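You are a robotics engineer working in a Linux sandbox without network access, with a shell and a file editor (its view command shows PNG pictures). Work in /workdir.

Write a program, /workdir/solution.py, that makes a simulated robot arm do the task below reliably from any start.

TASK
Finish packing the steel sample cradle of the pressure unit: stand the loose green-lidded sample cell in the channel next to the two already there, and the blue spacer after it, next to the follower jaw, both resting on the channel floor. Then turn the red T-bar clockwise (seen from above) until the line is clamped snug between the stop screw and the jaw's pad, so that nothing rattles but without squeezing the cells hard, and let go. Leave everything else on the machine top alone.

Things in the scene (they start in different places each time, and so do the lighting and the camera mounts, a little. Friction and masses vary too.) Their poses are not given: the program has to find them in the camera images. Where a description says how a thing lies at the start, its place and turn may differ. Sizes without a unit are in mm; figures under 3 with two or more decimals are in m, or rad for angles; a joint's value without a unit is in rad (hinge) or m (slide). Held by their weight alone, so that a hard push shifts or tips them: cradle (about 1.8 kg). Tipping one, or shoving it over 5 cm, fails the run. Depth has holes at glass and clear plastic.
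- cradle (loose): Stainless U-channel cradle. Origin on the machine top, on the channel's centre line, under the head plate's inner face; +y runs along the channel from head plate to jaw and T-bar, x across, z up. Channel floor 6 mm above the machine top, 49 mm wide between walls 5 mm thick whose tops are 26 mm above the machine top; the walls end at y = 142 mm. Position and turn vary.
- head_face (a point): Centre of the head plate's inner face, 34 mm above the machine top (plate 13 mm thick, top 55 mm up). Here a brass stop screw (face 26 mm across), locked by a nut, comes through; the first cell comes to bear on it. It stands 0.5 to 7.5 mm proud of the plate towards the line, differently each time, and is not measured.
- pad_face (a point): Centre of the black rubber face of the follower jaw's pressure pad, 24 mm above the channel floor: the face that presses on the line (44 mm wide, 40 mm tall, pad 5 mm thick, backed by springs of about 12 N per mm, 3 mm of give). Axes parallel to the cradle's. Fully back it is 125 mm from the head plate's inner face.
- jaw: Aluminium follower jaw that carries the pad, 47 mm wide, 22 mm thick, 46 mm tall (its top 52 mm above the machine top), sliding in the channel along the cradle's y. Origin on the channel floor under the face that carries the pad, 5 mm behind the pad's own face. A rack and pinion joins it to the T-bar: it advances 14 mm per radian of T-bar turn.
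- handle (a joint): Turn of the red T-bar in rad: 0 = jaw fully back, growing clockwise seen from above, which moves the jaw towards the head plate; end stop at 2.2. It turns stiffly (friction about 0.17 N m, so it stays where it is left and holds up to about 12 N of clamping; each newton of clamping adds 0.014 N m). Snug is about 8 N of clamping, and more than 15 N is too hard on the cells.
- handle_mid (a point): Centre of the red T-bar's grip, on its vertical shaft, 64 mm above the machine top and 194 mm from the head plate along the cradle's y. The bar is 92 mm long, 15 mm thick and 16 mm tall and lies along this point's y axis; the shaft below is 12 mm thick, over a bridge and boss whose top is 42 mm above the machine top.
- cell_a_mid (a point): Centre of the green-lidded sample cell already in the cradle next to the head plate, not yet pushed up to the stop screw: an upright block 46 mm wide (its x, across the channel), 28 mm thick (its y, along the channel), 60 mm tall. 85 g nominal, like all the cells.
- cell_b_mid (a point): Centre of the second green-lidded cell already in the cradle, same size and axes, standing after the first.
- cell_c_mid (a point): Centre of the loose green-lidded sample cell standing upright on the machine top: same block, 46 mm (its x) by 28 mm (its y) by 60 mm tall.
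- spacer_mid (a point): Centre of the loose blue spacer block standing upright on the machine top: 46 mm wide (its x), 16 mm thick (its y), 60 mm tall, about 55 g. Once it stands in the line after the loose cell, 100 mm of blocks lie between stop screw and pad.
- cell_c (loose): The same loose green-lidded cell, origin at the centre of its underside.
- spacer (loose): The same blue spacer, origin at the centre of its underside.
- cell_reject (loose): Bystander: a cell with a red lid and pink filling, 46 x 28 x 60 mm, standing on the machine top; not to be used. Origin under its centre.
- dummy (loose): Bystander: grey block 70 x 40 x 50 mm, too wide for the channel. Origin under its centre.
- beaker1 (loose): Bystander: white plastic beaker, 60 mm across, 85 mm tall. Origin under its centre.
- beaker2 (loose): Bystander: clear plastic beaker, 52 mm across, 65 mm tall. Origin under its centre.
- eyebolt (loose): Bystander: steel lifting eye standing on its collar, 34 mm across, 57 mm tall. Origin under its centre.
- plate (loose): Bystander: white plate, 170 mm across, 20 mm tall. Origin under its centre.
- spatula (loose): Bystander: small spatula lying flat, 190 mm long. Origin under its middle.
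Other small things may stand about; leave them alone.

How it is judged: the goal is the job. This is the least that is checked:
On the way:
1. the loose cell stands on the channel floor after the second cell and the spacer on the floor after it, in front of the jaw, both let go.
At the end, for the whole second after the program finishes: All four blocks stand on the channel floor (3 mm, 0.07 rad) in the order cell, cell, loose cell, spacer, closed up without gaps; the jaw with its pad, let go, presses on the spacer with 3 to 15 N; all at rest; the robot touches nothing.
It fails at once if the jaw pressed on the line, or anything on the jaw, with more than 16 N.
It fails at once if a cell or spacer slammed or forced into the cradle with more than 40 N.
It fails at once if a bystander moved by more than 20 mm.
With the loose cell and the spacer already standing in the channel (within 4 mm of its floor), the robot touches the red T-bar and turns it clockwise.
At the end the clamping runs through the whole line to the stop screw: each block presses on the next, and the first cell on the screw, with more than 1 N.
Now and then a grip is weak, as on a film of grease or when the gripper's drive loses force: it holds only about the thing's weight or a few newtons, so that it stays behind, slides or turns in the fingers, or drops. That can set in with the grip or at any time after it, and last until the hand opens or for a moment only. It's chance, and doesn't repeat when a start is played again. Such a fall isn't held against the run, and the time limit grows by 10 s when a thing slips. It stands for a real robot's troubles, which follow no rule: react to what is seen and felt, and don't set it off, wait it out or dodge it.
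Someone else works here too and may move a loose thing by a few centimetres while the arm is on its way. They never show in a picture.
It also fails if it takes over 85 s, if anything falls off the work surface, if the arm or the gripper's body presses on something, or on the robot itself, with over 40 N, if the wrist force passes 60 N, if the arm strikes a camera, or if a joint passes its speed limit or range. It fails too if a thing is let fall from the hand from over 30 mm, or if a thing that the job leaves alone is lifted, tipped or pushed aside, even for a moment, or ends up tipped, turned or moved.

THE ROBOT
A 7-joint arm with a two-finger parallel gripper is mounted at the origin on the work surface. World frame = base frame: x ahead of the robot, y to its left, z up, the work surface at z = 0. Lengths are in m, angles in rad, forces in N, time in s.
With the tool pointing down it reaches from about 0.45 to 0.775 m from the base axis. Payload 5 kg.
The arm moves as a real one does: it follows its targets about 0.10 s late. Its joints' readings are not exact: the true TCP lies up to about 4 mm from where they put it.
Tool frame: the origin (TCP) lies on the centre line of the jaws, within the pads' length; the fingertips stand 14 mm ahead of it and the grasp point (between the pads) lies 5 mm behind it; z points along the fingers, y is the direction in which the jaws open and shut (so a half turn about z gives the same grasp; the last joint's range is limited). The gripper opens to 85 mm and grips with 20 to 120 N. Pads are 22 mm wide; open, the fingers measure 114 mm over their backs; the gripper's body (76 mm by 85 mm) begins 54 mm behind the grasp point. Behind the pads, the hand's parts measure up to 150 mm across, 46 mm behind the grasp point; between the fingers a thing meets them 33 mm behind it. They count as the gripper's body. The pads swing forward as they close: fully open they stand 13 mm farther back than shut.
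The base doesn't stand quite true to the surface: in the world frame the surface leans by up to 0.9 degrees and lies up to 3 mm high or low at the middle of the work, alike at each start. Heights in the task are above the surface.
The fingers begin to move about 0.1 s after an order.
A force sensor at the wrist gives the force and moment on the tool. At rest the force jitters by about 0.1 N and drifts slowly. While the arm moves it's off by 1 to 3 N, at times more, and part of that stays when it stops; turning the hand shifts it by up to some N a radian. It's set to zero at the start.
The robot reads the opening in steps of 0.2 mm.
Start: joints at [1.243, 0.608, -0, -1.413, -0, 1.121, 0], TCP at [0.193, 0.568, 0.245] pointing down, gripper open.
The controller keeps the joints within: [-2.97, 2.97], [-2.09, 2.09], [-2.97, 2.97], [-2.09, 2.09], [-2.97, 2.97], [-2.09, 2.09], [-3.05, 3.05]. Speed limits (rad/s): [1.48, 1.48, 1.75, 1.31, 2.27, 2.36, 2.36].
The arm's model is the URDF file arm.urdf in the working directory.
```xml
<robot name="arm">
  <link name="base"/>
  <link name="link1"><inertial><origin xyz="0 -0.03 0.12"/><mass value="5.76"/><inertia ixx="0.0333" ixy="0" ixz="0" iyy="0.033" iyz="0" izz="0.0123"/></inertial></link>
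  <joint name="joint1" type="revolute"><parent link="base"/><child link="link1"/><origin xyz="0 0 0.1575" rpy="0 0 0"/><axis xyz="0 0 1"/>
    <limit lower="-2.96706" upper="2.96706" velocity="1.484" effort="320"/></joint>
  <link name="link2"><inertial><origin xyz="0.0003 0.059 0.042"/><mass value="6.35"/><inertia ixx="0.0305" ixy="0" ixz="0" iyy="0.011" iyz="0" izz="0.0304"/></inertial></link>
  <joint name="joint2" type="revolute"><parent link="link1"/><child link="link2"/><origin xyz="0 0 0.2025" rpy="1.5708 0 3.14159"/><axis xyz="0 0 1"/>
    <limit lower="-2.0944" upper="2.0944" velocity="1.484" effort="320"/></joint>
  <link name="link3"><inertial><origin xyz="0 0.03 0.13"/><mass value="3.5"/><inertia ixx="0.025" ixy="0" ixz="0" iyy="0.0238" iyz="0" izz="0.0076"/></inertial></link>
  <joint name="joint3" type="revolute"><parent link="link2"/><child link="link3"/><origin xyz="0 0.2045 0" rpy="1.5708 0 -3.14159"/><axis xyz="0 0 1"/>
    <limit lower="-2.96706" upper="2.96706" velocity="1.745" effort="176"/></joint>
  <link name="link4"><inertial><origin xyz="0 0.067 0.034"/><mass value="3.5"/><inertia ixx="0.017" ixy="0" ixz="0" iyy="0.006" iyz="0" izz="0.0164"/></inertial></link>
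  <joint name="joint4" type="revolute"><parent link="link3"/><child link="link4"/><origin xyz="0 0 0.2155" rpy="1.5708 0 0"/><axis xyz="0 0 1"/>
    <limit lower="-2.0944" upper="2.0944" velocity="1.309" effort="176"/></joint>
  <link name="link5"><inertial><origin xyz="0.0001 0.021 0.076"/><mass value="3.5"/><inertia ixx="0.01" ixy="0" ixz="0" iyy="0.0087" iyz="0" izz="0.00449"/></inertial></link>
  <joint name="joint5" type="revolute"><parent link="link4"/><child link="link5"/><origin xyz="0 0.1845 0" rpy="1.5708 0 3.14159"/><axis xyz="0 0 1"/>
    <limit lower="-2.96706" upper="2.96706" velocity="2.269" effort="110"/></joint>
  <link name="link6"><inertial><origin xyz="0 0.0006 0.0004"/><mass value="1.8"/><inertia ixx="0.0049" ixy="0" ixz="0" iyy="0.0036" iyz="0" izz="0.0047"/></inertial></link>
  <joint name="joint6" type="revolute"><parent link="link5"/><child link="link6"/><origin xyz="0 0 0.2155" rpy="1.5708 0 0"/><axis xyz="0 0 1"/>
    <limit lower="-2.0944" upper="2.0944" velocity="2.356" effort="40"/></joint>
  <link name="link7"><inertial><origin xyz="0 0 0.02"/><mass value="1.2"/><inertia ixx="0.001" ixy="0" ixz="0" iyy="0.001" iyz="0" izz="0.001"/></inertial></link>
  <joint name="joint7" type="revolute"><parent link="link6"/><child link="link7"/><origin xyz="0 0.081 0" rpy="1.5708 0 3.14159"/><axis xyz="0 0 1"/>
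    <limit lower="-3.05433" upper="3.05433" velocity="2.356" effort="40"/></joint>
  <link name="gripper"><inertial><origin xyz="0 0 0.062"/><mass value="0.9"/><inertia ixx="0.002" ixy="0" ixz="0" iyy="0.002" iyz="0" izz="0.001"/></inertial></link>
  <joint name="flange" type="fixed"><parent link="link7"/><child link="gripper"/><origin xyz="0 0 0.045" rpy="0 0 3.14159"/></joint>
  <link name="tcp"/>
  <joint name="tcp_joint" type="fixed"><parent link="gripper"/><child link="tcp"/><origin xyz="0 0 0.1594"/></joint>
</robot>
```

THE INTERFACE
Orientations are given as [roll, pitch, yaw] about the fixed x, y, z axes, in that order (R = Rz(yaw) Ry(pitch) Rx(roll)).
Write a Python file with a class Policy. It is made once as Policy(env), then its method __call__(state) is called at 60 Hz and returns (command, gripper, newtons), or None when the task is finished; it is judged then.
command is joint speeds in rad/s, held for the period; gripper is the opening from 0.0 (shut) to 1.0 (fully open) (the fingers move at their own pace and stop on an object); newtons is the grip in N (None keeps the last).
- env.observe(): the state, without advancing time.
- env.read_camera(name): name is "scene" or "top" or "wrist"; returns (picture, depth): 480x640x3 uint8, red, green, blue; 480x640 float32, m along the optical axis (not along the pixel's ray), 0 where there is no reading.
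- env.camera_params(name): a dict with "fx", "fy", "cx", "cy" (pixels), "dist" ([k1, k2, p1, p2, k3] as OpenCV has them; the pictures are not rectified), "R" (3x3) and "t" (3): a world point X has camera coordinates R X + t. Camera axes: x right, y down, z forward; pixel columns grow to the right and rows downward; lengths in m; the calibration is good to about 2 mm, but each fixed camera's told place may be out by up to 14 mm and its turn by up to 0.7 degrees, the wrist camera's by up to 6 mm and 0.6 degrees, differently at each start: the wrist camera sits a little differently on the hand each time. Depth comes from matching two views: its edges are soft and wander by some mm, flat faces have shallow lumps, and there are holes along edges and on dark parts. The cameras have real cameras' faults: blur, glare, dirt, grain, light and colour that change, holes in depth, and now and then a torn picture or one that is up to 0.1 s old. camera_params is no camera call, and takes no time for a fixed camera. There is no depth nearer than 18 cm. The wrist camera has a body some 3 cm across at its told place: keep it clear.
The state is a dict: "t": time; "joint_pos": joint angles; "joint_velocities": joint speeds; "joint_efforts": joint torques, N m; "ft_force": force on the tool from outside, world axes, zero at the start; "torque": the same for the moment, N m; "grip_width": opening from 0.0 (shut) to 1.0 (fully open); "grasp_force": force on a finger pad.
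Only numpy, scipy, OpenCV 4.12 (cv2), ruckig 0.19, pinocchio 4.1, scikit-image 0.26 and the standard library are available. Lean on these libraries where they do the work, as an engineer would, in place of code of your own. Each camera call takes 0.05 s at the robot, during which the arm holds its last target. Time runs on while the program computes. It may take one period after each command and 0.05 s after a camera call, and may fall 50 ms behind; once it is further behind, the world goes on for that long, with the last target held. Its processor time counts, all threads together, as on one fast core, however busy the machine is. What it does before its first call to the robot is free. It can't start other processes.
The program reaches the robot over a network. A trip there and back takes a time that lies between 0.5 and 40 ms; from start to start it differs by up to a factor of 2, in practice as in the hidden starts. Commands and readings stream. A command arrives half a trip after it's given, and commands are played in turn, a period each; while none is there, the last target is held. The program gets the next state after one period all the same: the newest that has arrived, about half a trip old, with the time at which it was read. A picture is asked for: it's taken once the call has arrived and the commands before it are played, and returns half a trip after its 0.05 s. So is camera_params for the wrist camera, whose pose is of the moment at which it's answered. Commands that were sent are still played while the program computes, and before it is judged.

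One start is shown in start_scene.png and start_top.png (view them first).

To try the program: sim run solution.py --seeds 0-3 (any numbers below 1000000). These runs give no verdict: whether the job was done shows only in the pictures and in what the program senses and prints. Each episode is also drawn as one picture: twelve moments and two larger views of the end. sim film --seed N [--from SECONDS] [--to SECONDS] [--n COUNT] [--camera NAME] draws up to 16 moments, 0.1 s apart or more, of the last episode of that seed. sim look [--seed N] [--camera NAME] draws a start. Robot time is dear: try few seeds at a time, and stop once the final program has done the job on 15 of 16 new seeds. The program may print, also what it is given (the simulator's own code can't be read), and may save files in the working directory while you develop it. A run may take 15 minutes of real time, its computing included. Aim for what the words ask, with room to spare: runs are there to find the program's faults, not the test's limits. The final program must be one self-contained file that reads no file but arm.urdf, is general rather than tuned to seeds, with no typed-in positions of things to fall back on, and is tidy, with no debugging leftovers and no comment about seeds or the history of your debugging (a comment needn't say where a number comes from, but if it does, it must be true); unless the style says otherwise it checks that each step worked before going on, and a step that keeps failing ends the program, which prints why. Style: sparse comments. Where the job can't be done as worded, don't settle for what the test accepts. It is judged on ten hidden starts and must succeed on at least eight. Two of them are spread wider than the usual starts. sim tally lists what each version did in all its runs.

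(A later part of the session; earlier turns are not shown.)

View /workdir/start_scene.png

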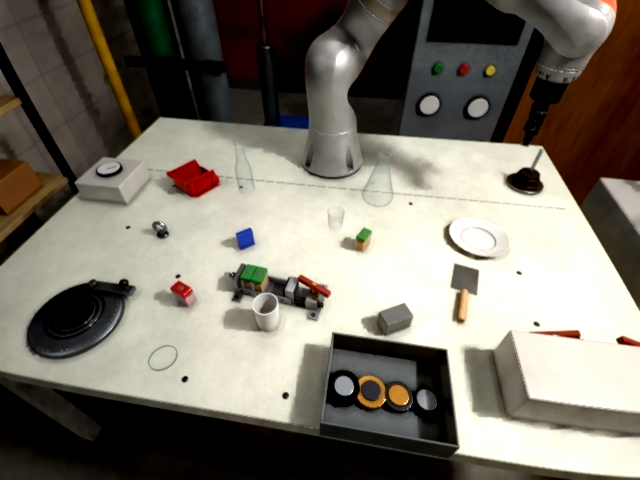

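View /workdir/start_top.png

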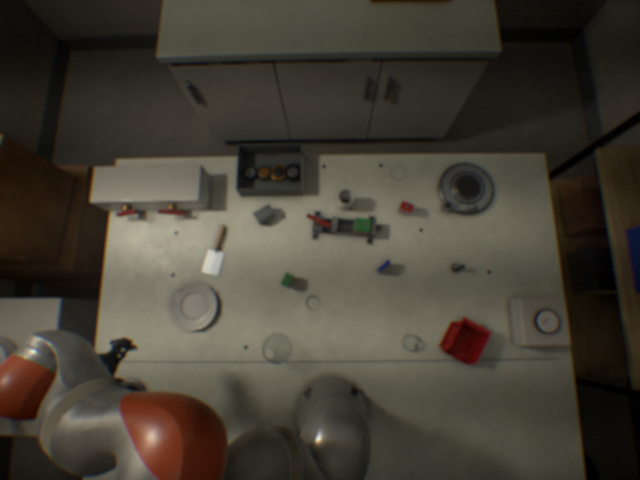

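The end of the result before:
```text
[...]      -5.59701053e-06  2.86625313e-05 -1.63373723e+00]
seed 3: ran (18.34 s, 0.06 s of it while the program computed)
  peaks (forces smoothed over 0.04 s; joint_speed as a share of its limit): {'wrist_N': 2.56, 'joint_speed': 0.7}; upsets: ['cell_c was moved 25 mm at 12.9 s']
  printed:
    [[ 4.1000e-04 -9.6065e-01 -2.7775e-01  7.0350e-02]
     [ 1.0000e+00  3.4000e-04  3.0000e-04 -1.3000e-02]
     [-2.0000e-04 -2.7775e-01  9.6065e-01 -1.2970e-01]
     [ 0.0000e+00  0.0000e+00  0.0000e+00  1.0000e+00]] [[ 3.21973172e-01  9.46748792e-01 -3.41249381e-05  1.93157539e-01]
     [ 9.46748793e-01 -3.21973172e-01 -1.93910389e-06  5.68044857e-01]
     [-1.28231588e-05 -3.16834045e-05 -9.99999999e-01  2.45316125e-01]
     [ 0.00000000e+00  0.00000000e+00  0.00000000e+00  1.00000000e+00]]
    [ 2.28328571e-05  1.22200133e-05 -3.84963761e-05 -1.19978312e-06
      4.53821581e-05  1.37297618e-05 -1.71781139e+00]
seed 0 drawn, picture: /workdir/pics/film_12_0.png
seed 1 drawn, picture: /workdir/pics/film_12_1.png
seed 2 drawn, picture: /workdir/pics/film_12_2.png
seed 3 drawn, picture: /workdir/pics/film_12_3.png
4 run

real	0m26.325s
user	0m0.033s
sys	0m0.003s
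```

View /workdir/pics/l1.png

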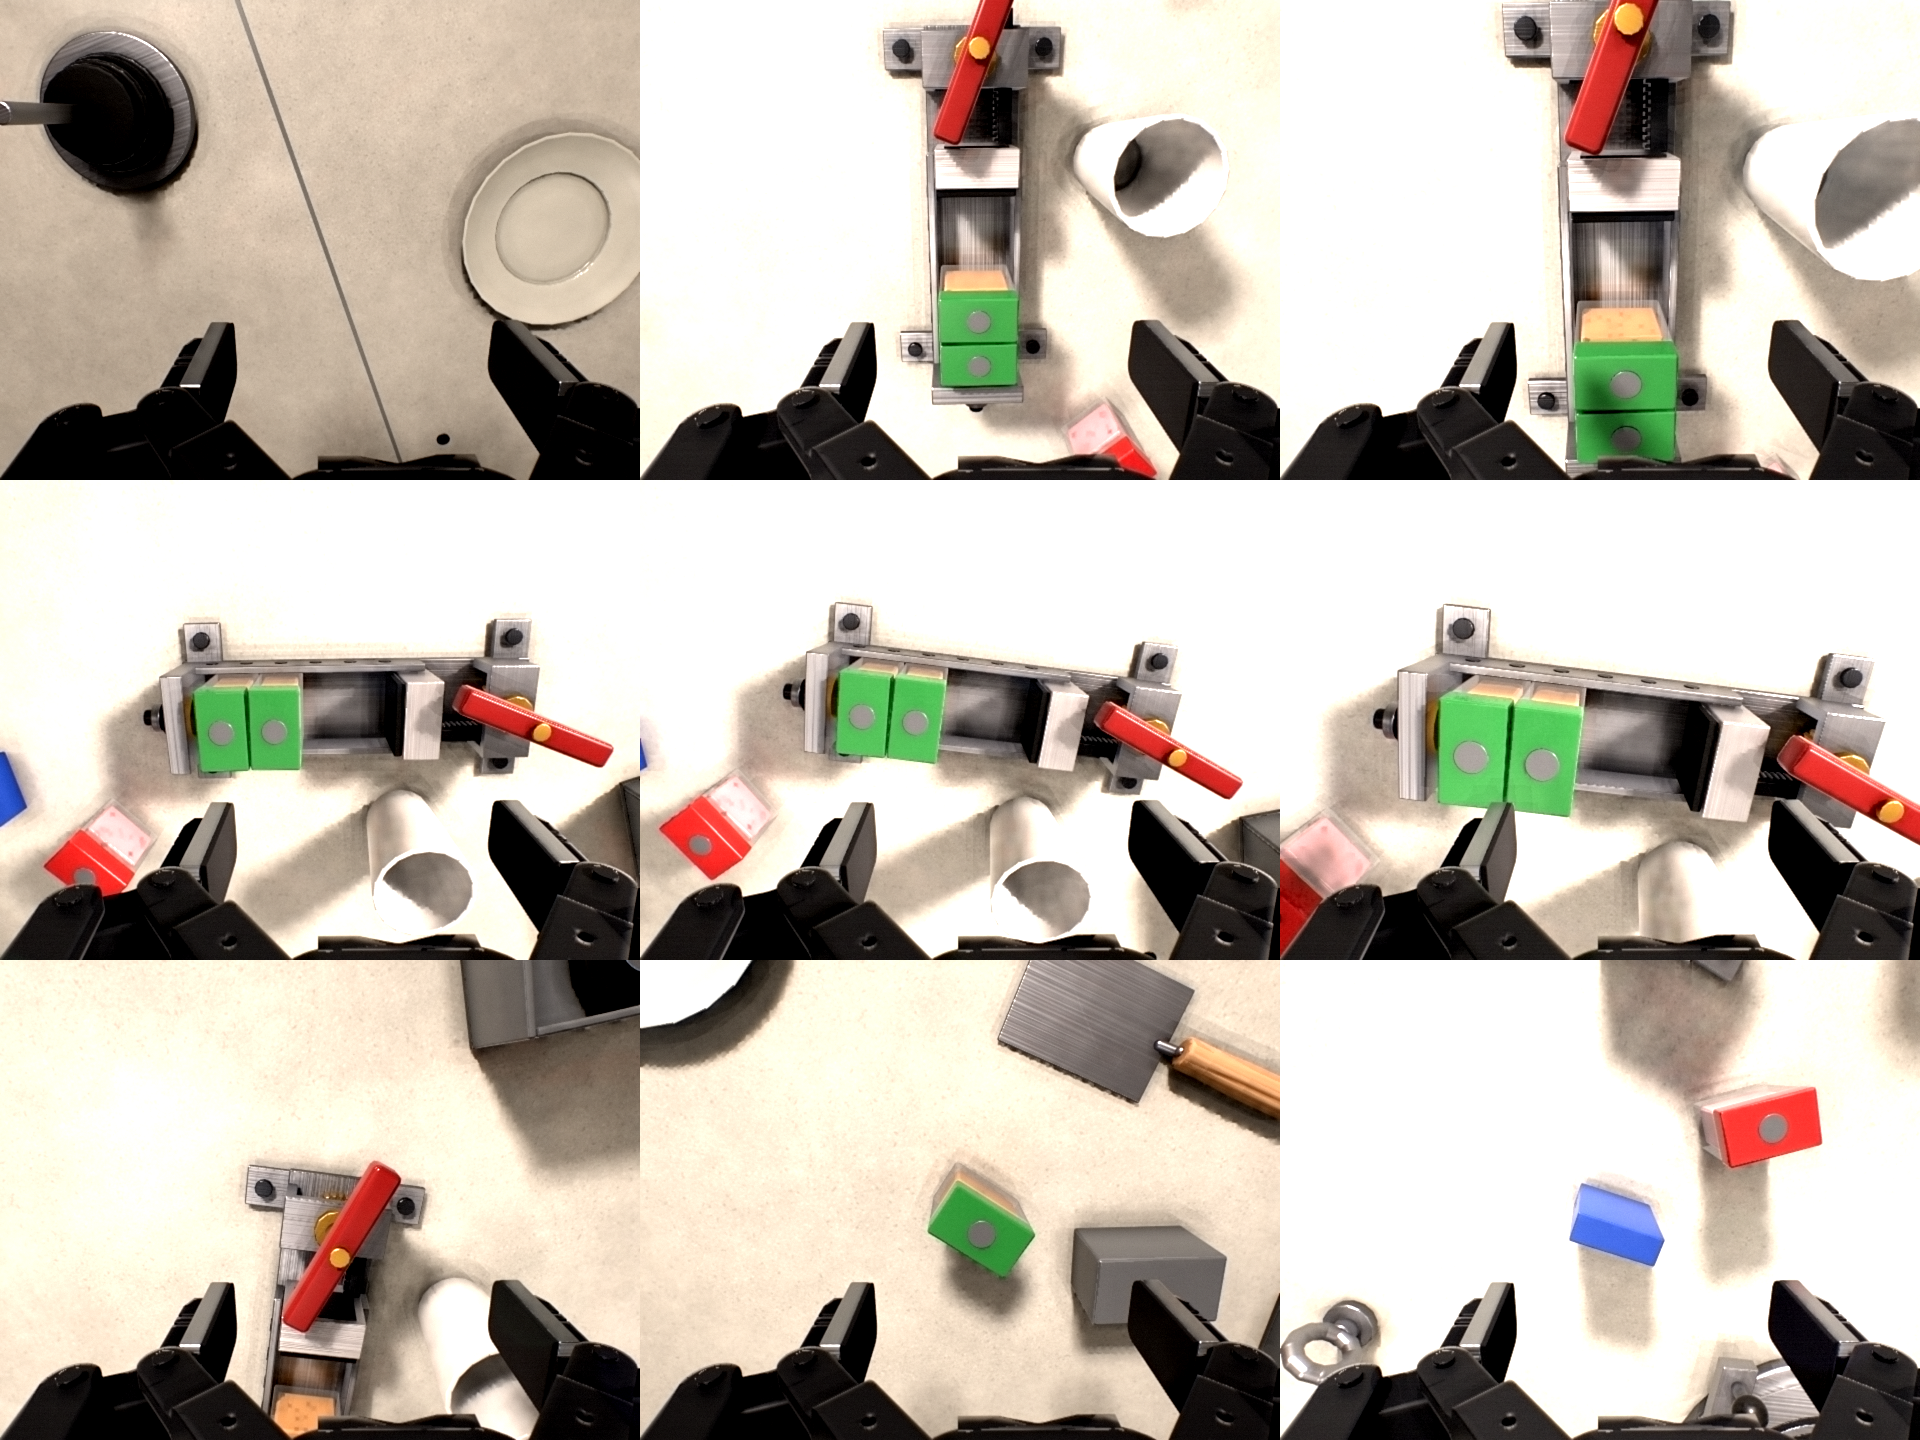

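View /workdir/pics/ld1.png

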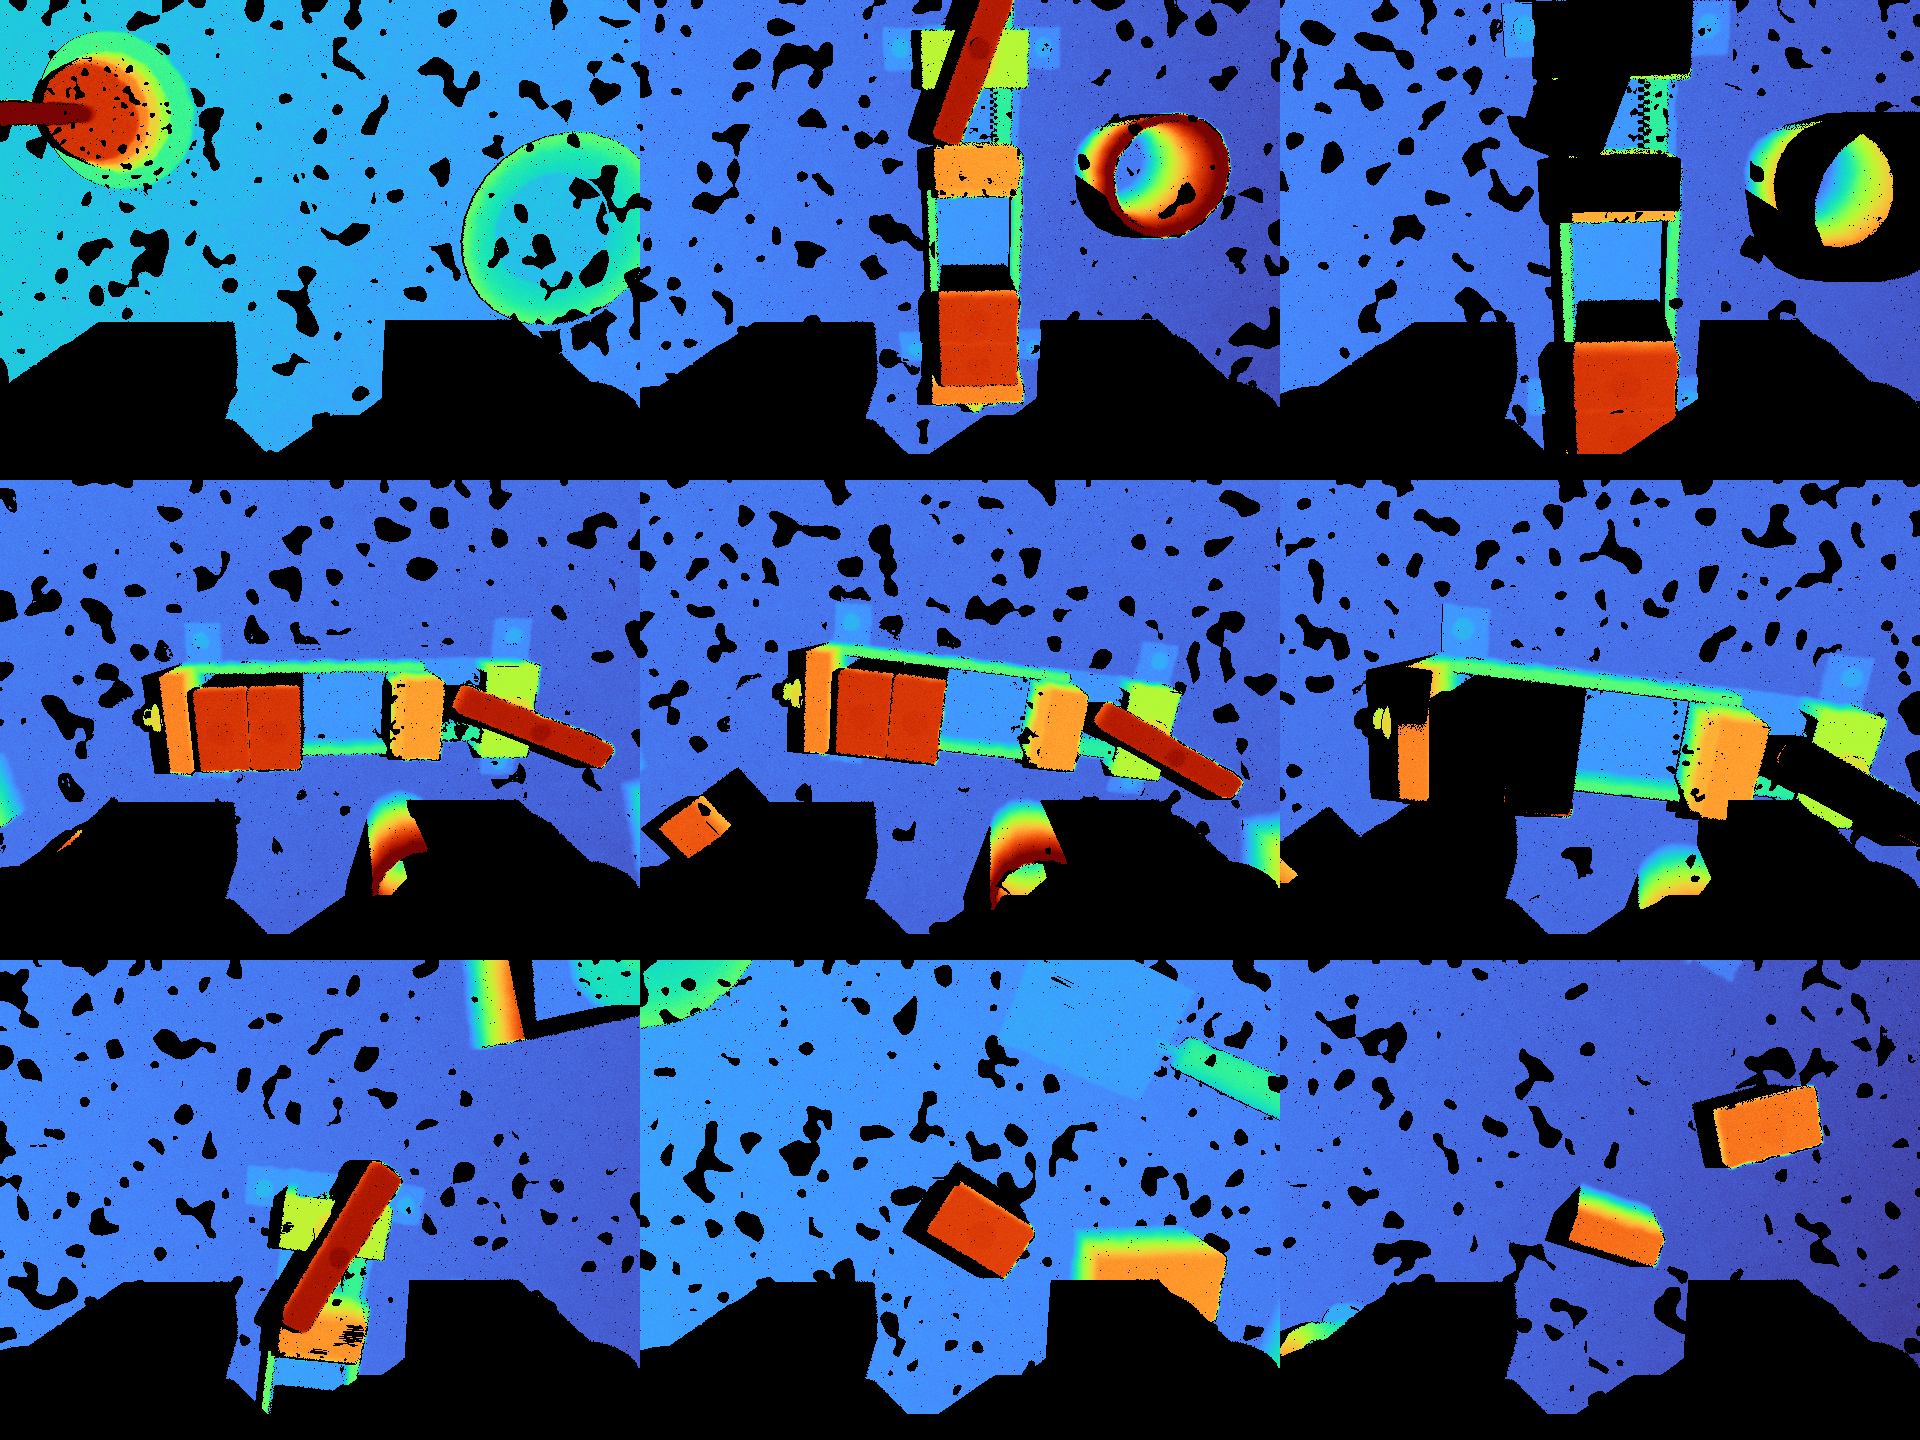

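```bash
cd /workdir; cat > dev/v3.py <<'E'
import sys;sys.path.insert(0,'dev')
from base import *
import glob
np.set_printoptions(precision=4,suppress=True,linewidth=160)
rows=[]
for k,f in enumerate(sorted(glob.glob('data/look*'))):
    sh,log=pickle.load(open(f,'rb'))
    if k!=1:rows.append(np.hstack([sh[i][1][0][...,::-1] for i in (3,5,10)]))
    print(f)
    for n,(im,dep),p,st in sh:
        P=cloud(dep,p)[dep>0];P=P[(abs(P[:,2])<.03)&(P[:,0]>.1)&(P[:,0]<.85)]
        A=np.c_[P[:,0]-.58,P[:,1],np.ones(len(P))];w=np.ones(len(P),bool)
        for t in (.01,.005,.003,.002,.002):
            c=np.linalg.lstsq(A[w],P[w,2],rcond=None)[0];w=abs(A@c-P[:,2])<t
        cam=-p['R'].T@p['t']
        print(n,c,(A@c-P[:,2])[w].std().round(5),'yaw',(st['joint_pos'][0]-st['joint_pos'][6]).round(2),cam)
cv2.imwrite('pics/a.png',np.vstack(rows))
try:
  import matplotlib;print('mpl')
except Exception as e:print(e)
for st,q in log[::25]:print(round(st['t'],2),st['joint_pos'][[0,6]],st['ft_force'],st['torque'])
E
python3 dev/v3.py
```

View /workdir/pics/a.png

```text
data/look_56455.pkl
scene [-0.0078  0.0198 -0.0028] 0.00108 yaw 1.24 [1.1476 0.1113 0.7143]
top [-0.0042  0.0133  0.008 ] 0.00111 yaw 1.24 [ 0.3045 -0.017   1.1948]
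wrist [0.0014 0.0058 0.007 ] 0.00076 yaw 1.24 [0.2035 0.6388 0.375 ]
wrist [-0.0038  0.0052  0.0009] 0.0007 yaw 1.28 [ 0.4815 -0.0626  0.2897]
wrist [-0.004   0.0045  0.0007] 0.00066 yaw 1.28 [ 0.4815 -0.0626  0.2297]
wrist [-0.0061  0.0115  0.0015] 0.00071 yaw 2.78 [ 0.4035 -0.121   0.2897]
wrist [-0.0062  0.0115  0.0015] 0.00071 yaw 2.78 [ 0.4035 -0.121   0.2897]
wrist [-0.0062  0.0107  0.0013] 0.00067 yaw 2.78 [ 0.4035 -0.121   0.2297]
wrist [-0.0034  0.0041  0.0013] 0.00068 yaw 1.22 [0.5176 0.0432 0.2597]
wrist [-0.0004  0.0039  0.003 ] 0.00068 yaw 1.51 [0.5822 0.3206 0.2597]
wrist [-0.005   0.0066  0.0004] 0.00068 yaw 1.51 [ 0.4189 -0.2688  0.2597]
data/look_64181.pkl
scene [-0.0108  0.0187  0.011 ] 0.00108 yaw 1.24 [1.1777 0.0785 0.7272]
top [-0.011   0.0102  0.003 ] 0.00111 yaw 1.24 [ 0.3103 -0.0083  1.2092]
wrist [-0.0118  0.0077  0.002 ] 0.00076 yaw 1.24 [0.2035 0.6388 0.375 ]
wrist [-0.0166  0.0054  0.0034] 0.0007 yaw 1.22 [ 0.663  -0.0104  0.2897]
wrist [-0.0167  0.0049  0.0034] 0.00066 yaw 1.22 [ 0.663  -0.0104  0.2297]
wrist [-0.0083 -0.0038  0.0021] 0.00071 yaw 2.79 [ 0.5806 -0.0692  0.2897]
wrist [-0.0071 -0.0037  0.002 ] 0.00071 yaw 2.93 [ 0.5797 -0.079   0.2897]
wrist [-0.007  -0.0042  0.002 ] 0.00067 yaw 2.93 [ 0.5797 -0.079   0.2297]
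wrist [-0.0159  0.0032  0.0044] 0.00068 yaw 1.37 [0.6907 0.0956 0.2597]
wrist [-0.0117  0.0025  0.0056] 0.00071 yaw 1.72 [0.548  0.3981 0.2597]
wrist [-0.0177  0.0014  0.0009] 0.00068 yaw 1.72 [ 0.6003 -0.2561  0.2597]
data/look_86793.pkl
scene [-0.0028  0.0152 -0.0083] 0.00108 yaw 1.24 [1.1653 0.1016 0.7203]
top [-0.0078  0.0198 -0.0113] 0.00111 yaw 1.24 [0.2996 0.0156 1.185 ]
wrist [-0.0064  0.0053  0.0043] 0.00076 yaw 1.24 [0.2035 0.6388 0.375 ]
wrist [-0.0076  0.0014  0.0028] 0.0007 yaw 1.91 [0.5647 0.168  0.2897]
wrist [-0.0075  0.0008  0.003 ] 0.00067 yaw 1.91 [0.5647 0.168  0.2297]
wrist [-0.0031  0.0032  0.0026] 0.0007 yaw 3.23 [0.5314 0.0869 0.2897]
wrist [-0.0031  0.0032  0.0026] 0.00071 yaw 3.23 [0.5314 0.0869 0.2897]
wrist [-0.0029  0.0027  0.0027] 0.00067 yaw 3.23 [0.5314 0.0869 0.2297]
wrist [-0.0077  0.0014  0.0036] 0.00069 yaw 1.67 [0.547  0.27   0.2597]
wrist [-0.0125  0.003   0.    ] 0.00068 yaw 1.33 [ 0.5888 -0.2066  0.2597]
wrist [-0.0075  0.0034  0.0039] 0.00067 yaw 1.33 [0.4217 0.4209 0.2597]
data/look_97656.pkl
scene [-0.0033  0.0065 -0.0047] 0.00108 yaw 1.24 [1.1672 0.1129 0.7155]
top [-0.0097  0.0014  0.0049] 0.00112 yaw 1.24 [ 0.3327 -0.0203  1.2258]
wrist [-0.0084  0.0056  0.0052] 0.00076 yaw 1.24 [0.2035 0.6388 0.375 ]
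wrist [-0.0119  0.0018  0.0036] 0.00071 yaw 1.62 [0.574  0.0575 0.2897]
wrist [-0.0118  0.0012  0.0037] 0.00066 yaw 1.62 [0.574  0.0575 0.2297]
wrist [-0.0045  0.0007  0.0035] 0.00071 yaw 3.03 [ 0.5191 -0.0175  0.2897]
wrist [-0.0045  0.0006  0.0035] 0.00071 yaw 3.03 [ 0.5191 -0.0175  0.2897]
wrist [-0.0043  0.0001  0.0036] 0.00067 yaw 3.03 [ 0.5191 -0.0175  0.2297]
wrist [-0.0116  0.002   0.0045] 0.00068 yaw 1.47 [0.579  0.1674 0.2597]
wrist [-0.0149  0.0044  0.0005] 0.00068 yaw 1.42 [ 0.4391 -0.2824  0.2597]
wrist [-0.0095  0.0033  0.0053] 0.00067 yaw 1.42 [0.3949 0.4174 0.2597]
No module named 'matplotlib'
0.0 [1.243 0.   ] [0. 0. 0.] [-0.0021 -0.0029 -0.0045]
0.62 [ 1.2126 -0.04  ] [-1.8736  0.9465  1.385 ] [ 0.0358  0.0749 -0.0083]
1.04 [ 0.9924 -0.3259] [-1.227   2.8251 -1.8182] [0.0671 0.0408 0.001 ]
1.46 [ 0.5942 -0.8426] [3.6181 0.7167 0.0908] [ 0.0434 -0.0632  0.0006]
1.88 [ 0.2044 -1.3481] [ 1.7407 -2.7766 -1.9004] [-0.0712 -0.0474  0.0061]
2.29 [ 0.0025 -1.6101] [ 0.8855 -1.4407 -0.0034] [-0.0813 -0.0054  0.004 ]
2.71 [-0.0205 -1.6405] [-0.0945  0.0477 -0.1827] [ 0.0015 -0.0036  0.0092]
3.18 [-0.0205 -1.6405] [-0.3708  0.1025  0.9512] [-0.0129  0.0063  0.0033]
3.6 [-0.0205 -1.6405] [-0.5883  0.0899 -1.1379] [0.0003 0.0074 0.003 ]
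4.02 [-0.0205 -1.6405] [-0.158   0.0614 -0.1235] [ 0.0007  0.0046 -0.0045]
4.48 [-0.0205 -1.6986] [-0.2375  0.4566 -0.1677] [ 0.0022  0.0079 -0.008 ]
4.9 [-0.0205 -2.1438] [-0.6841  0.9975 -1.0604] [ 0.003   0.0026 -0.009 ]
5.32 [-0.0205 -2.8064] [ 0.6497 -0.8916  0.1961] [-0.0056  0.0124  0.0118]
5.73 [-0.0205 -3.0539] [-0.3107 -0.01    0.3218] [-0.0059 -0.001   0.0027]
6.15 [-0.0205 -3.0544] [-0.1461 -0.0114 -0.3221] [ 0.0046 -0.0033 -0.0051]
6.62 [-0.0205 -3.0543] [-0.1111 -0.05   -0.2425] [-0.0004  0.0061 -0.0019]
7.03 [-0.0205 -3.0543] [-0.1756 -0.0736 -0.3388] [-0.0137  0.0067  0.0039]
7.45 [-0.0205 -3.0543] [-0.1102 -0.0298 -0.2256] [-0.0075 -0.0014 -0.0035]
7.87 [-0.0205 -3.0543] [-0.1055 -0.1414 -0.2577] [-0.0157  0.0096 -0.0017]
8.28 [-0.0205 -3.0543] [-0.091  -0.0021 -0.2343] [-0.0013 -0.0045 -0.0017]
8.75 [-0.0205 -3.0543] [-0.3657  0.1397  0.8493] [-0.      0.0097 -0.0047]
9.17 [-0.0205 -3.0543] [ 0.235   0.0829 -0.7979] [-0.0043  0.0095  0.0094]
9.58 [-0.0205 -3.0543] [-0.2445 -0.0816 -0.1499] [-0.0092  0.0069  0.006 ]
10.05 [-0.0163 -3.013 ] [-0.0738  0.1485 -0.5752] [-0.0232 -0.002   0.002 ]
10.47 [ 0.0233 -2.6369] [-0.7239 -0.3822 -0.9657] [-0.0235 -0.0047  0.0042]
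10.88 [ 0.0926 -1.9779] [-0.0678  0.5189 -1.2822] [-0.0058 -0.0005 -0.0098]
11.3 [ 0.1481 -1.4511] [-0.4546  0.0671 -0.9691] [ 0.0062 -0.0017  0.0024]
11.72 [ 0.1627 -1.3113] [-0.1778  0.112  -0.2491] [-0.0117  0.0062  0.0071]
12.19 [ 0.1626 -1.3104] [-0.1376  0.0122 -0.1179] [-0.0087  0.0023  0.0032]
12.61 [ 0.056  -1.4114] [ 0.375   2.1404 -0.4222] [ 0.125  -0.0172  0.0012]
13.03 [-0.3245 -1.7689] [ 2.1851 -0.9694  0.8681] [-0.043  -0.0332 -0.0049]
13.44 [-0.6357 -2.0612] [-1.1605 -1.9091 -0.3584] [-0.1019  0.0819 -0.0006]
13.86 [-0.6754 -2.0992] [ 0.0139 -0.0452 -0.2115] [0.0039 0.009  0.0035]
14.32 [-0.6716 -2.0953] [-0.3993 -0.5673 -0.2808] [-0.0385  0.0282 -0.0041]
14.74 [-0.5598 -1.9832] [-1.5382  0.2549  0.4828] [-0.0825  0.0201  0.0017]
15.16 [-0.2473 -1.6708] [ 1.7961 -0.5722  2.6197] [-0.047  -0.0345  0.0046]
15.57 [ 0.1739 -1.2501] [ 0.7864  0.5889 -1.2597] [ 0.0291 -0.0541 -0.0037]
15.99 [ 0.5318 -0.8923] [ 0.9147  0.1498 -1.4786] [0.0707 0.0157 0.0019]
16.41 [ 0.6996 -0.7245] [-1.8604  0.4075 -0.1528] [0.0405 0.0405 0.0033]
16.82 [ 0.7161 -0.7077] [-0.0298 -0.0589 -0.2838] [-0.0013 -0.0016  0.0039]
```

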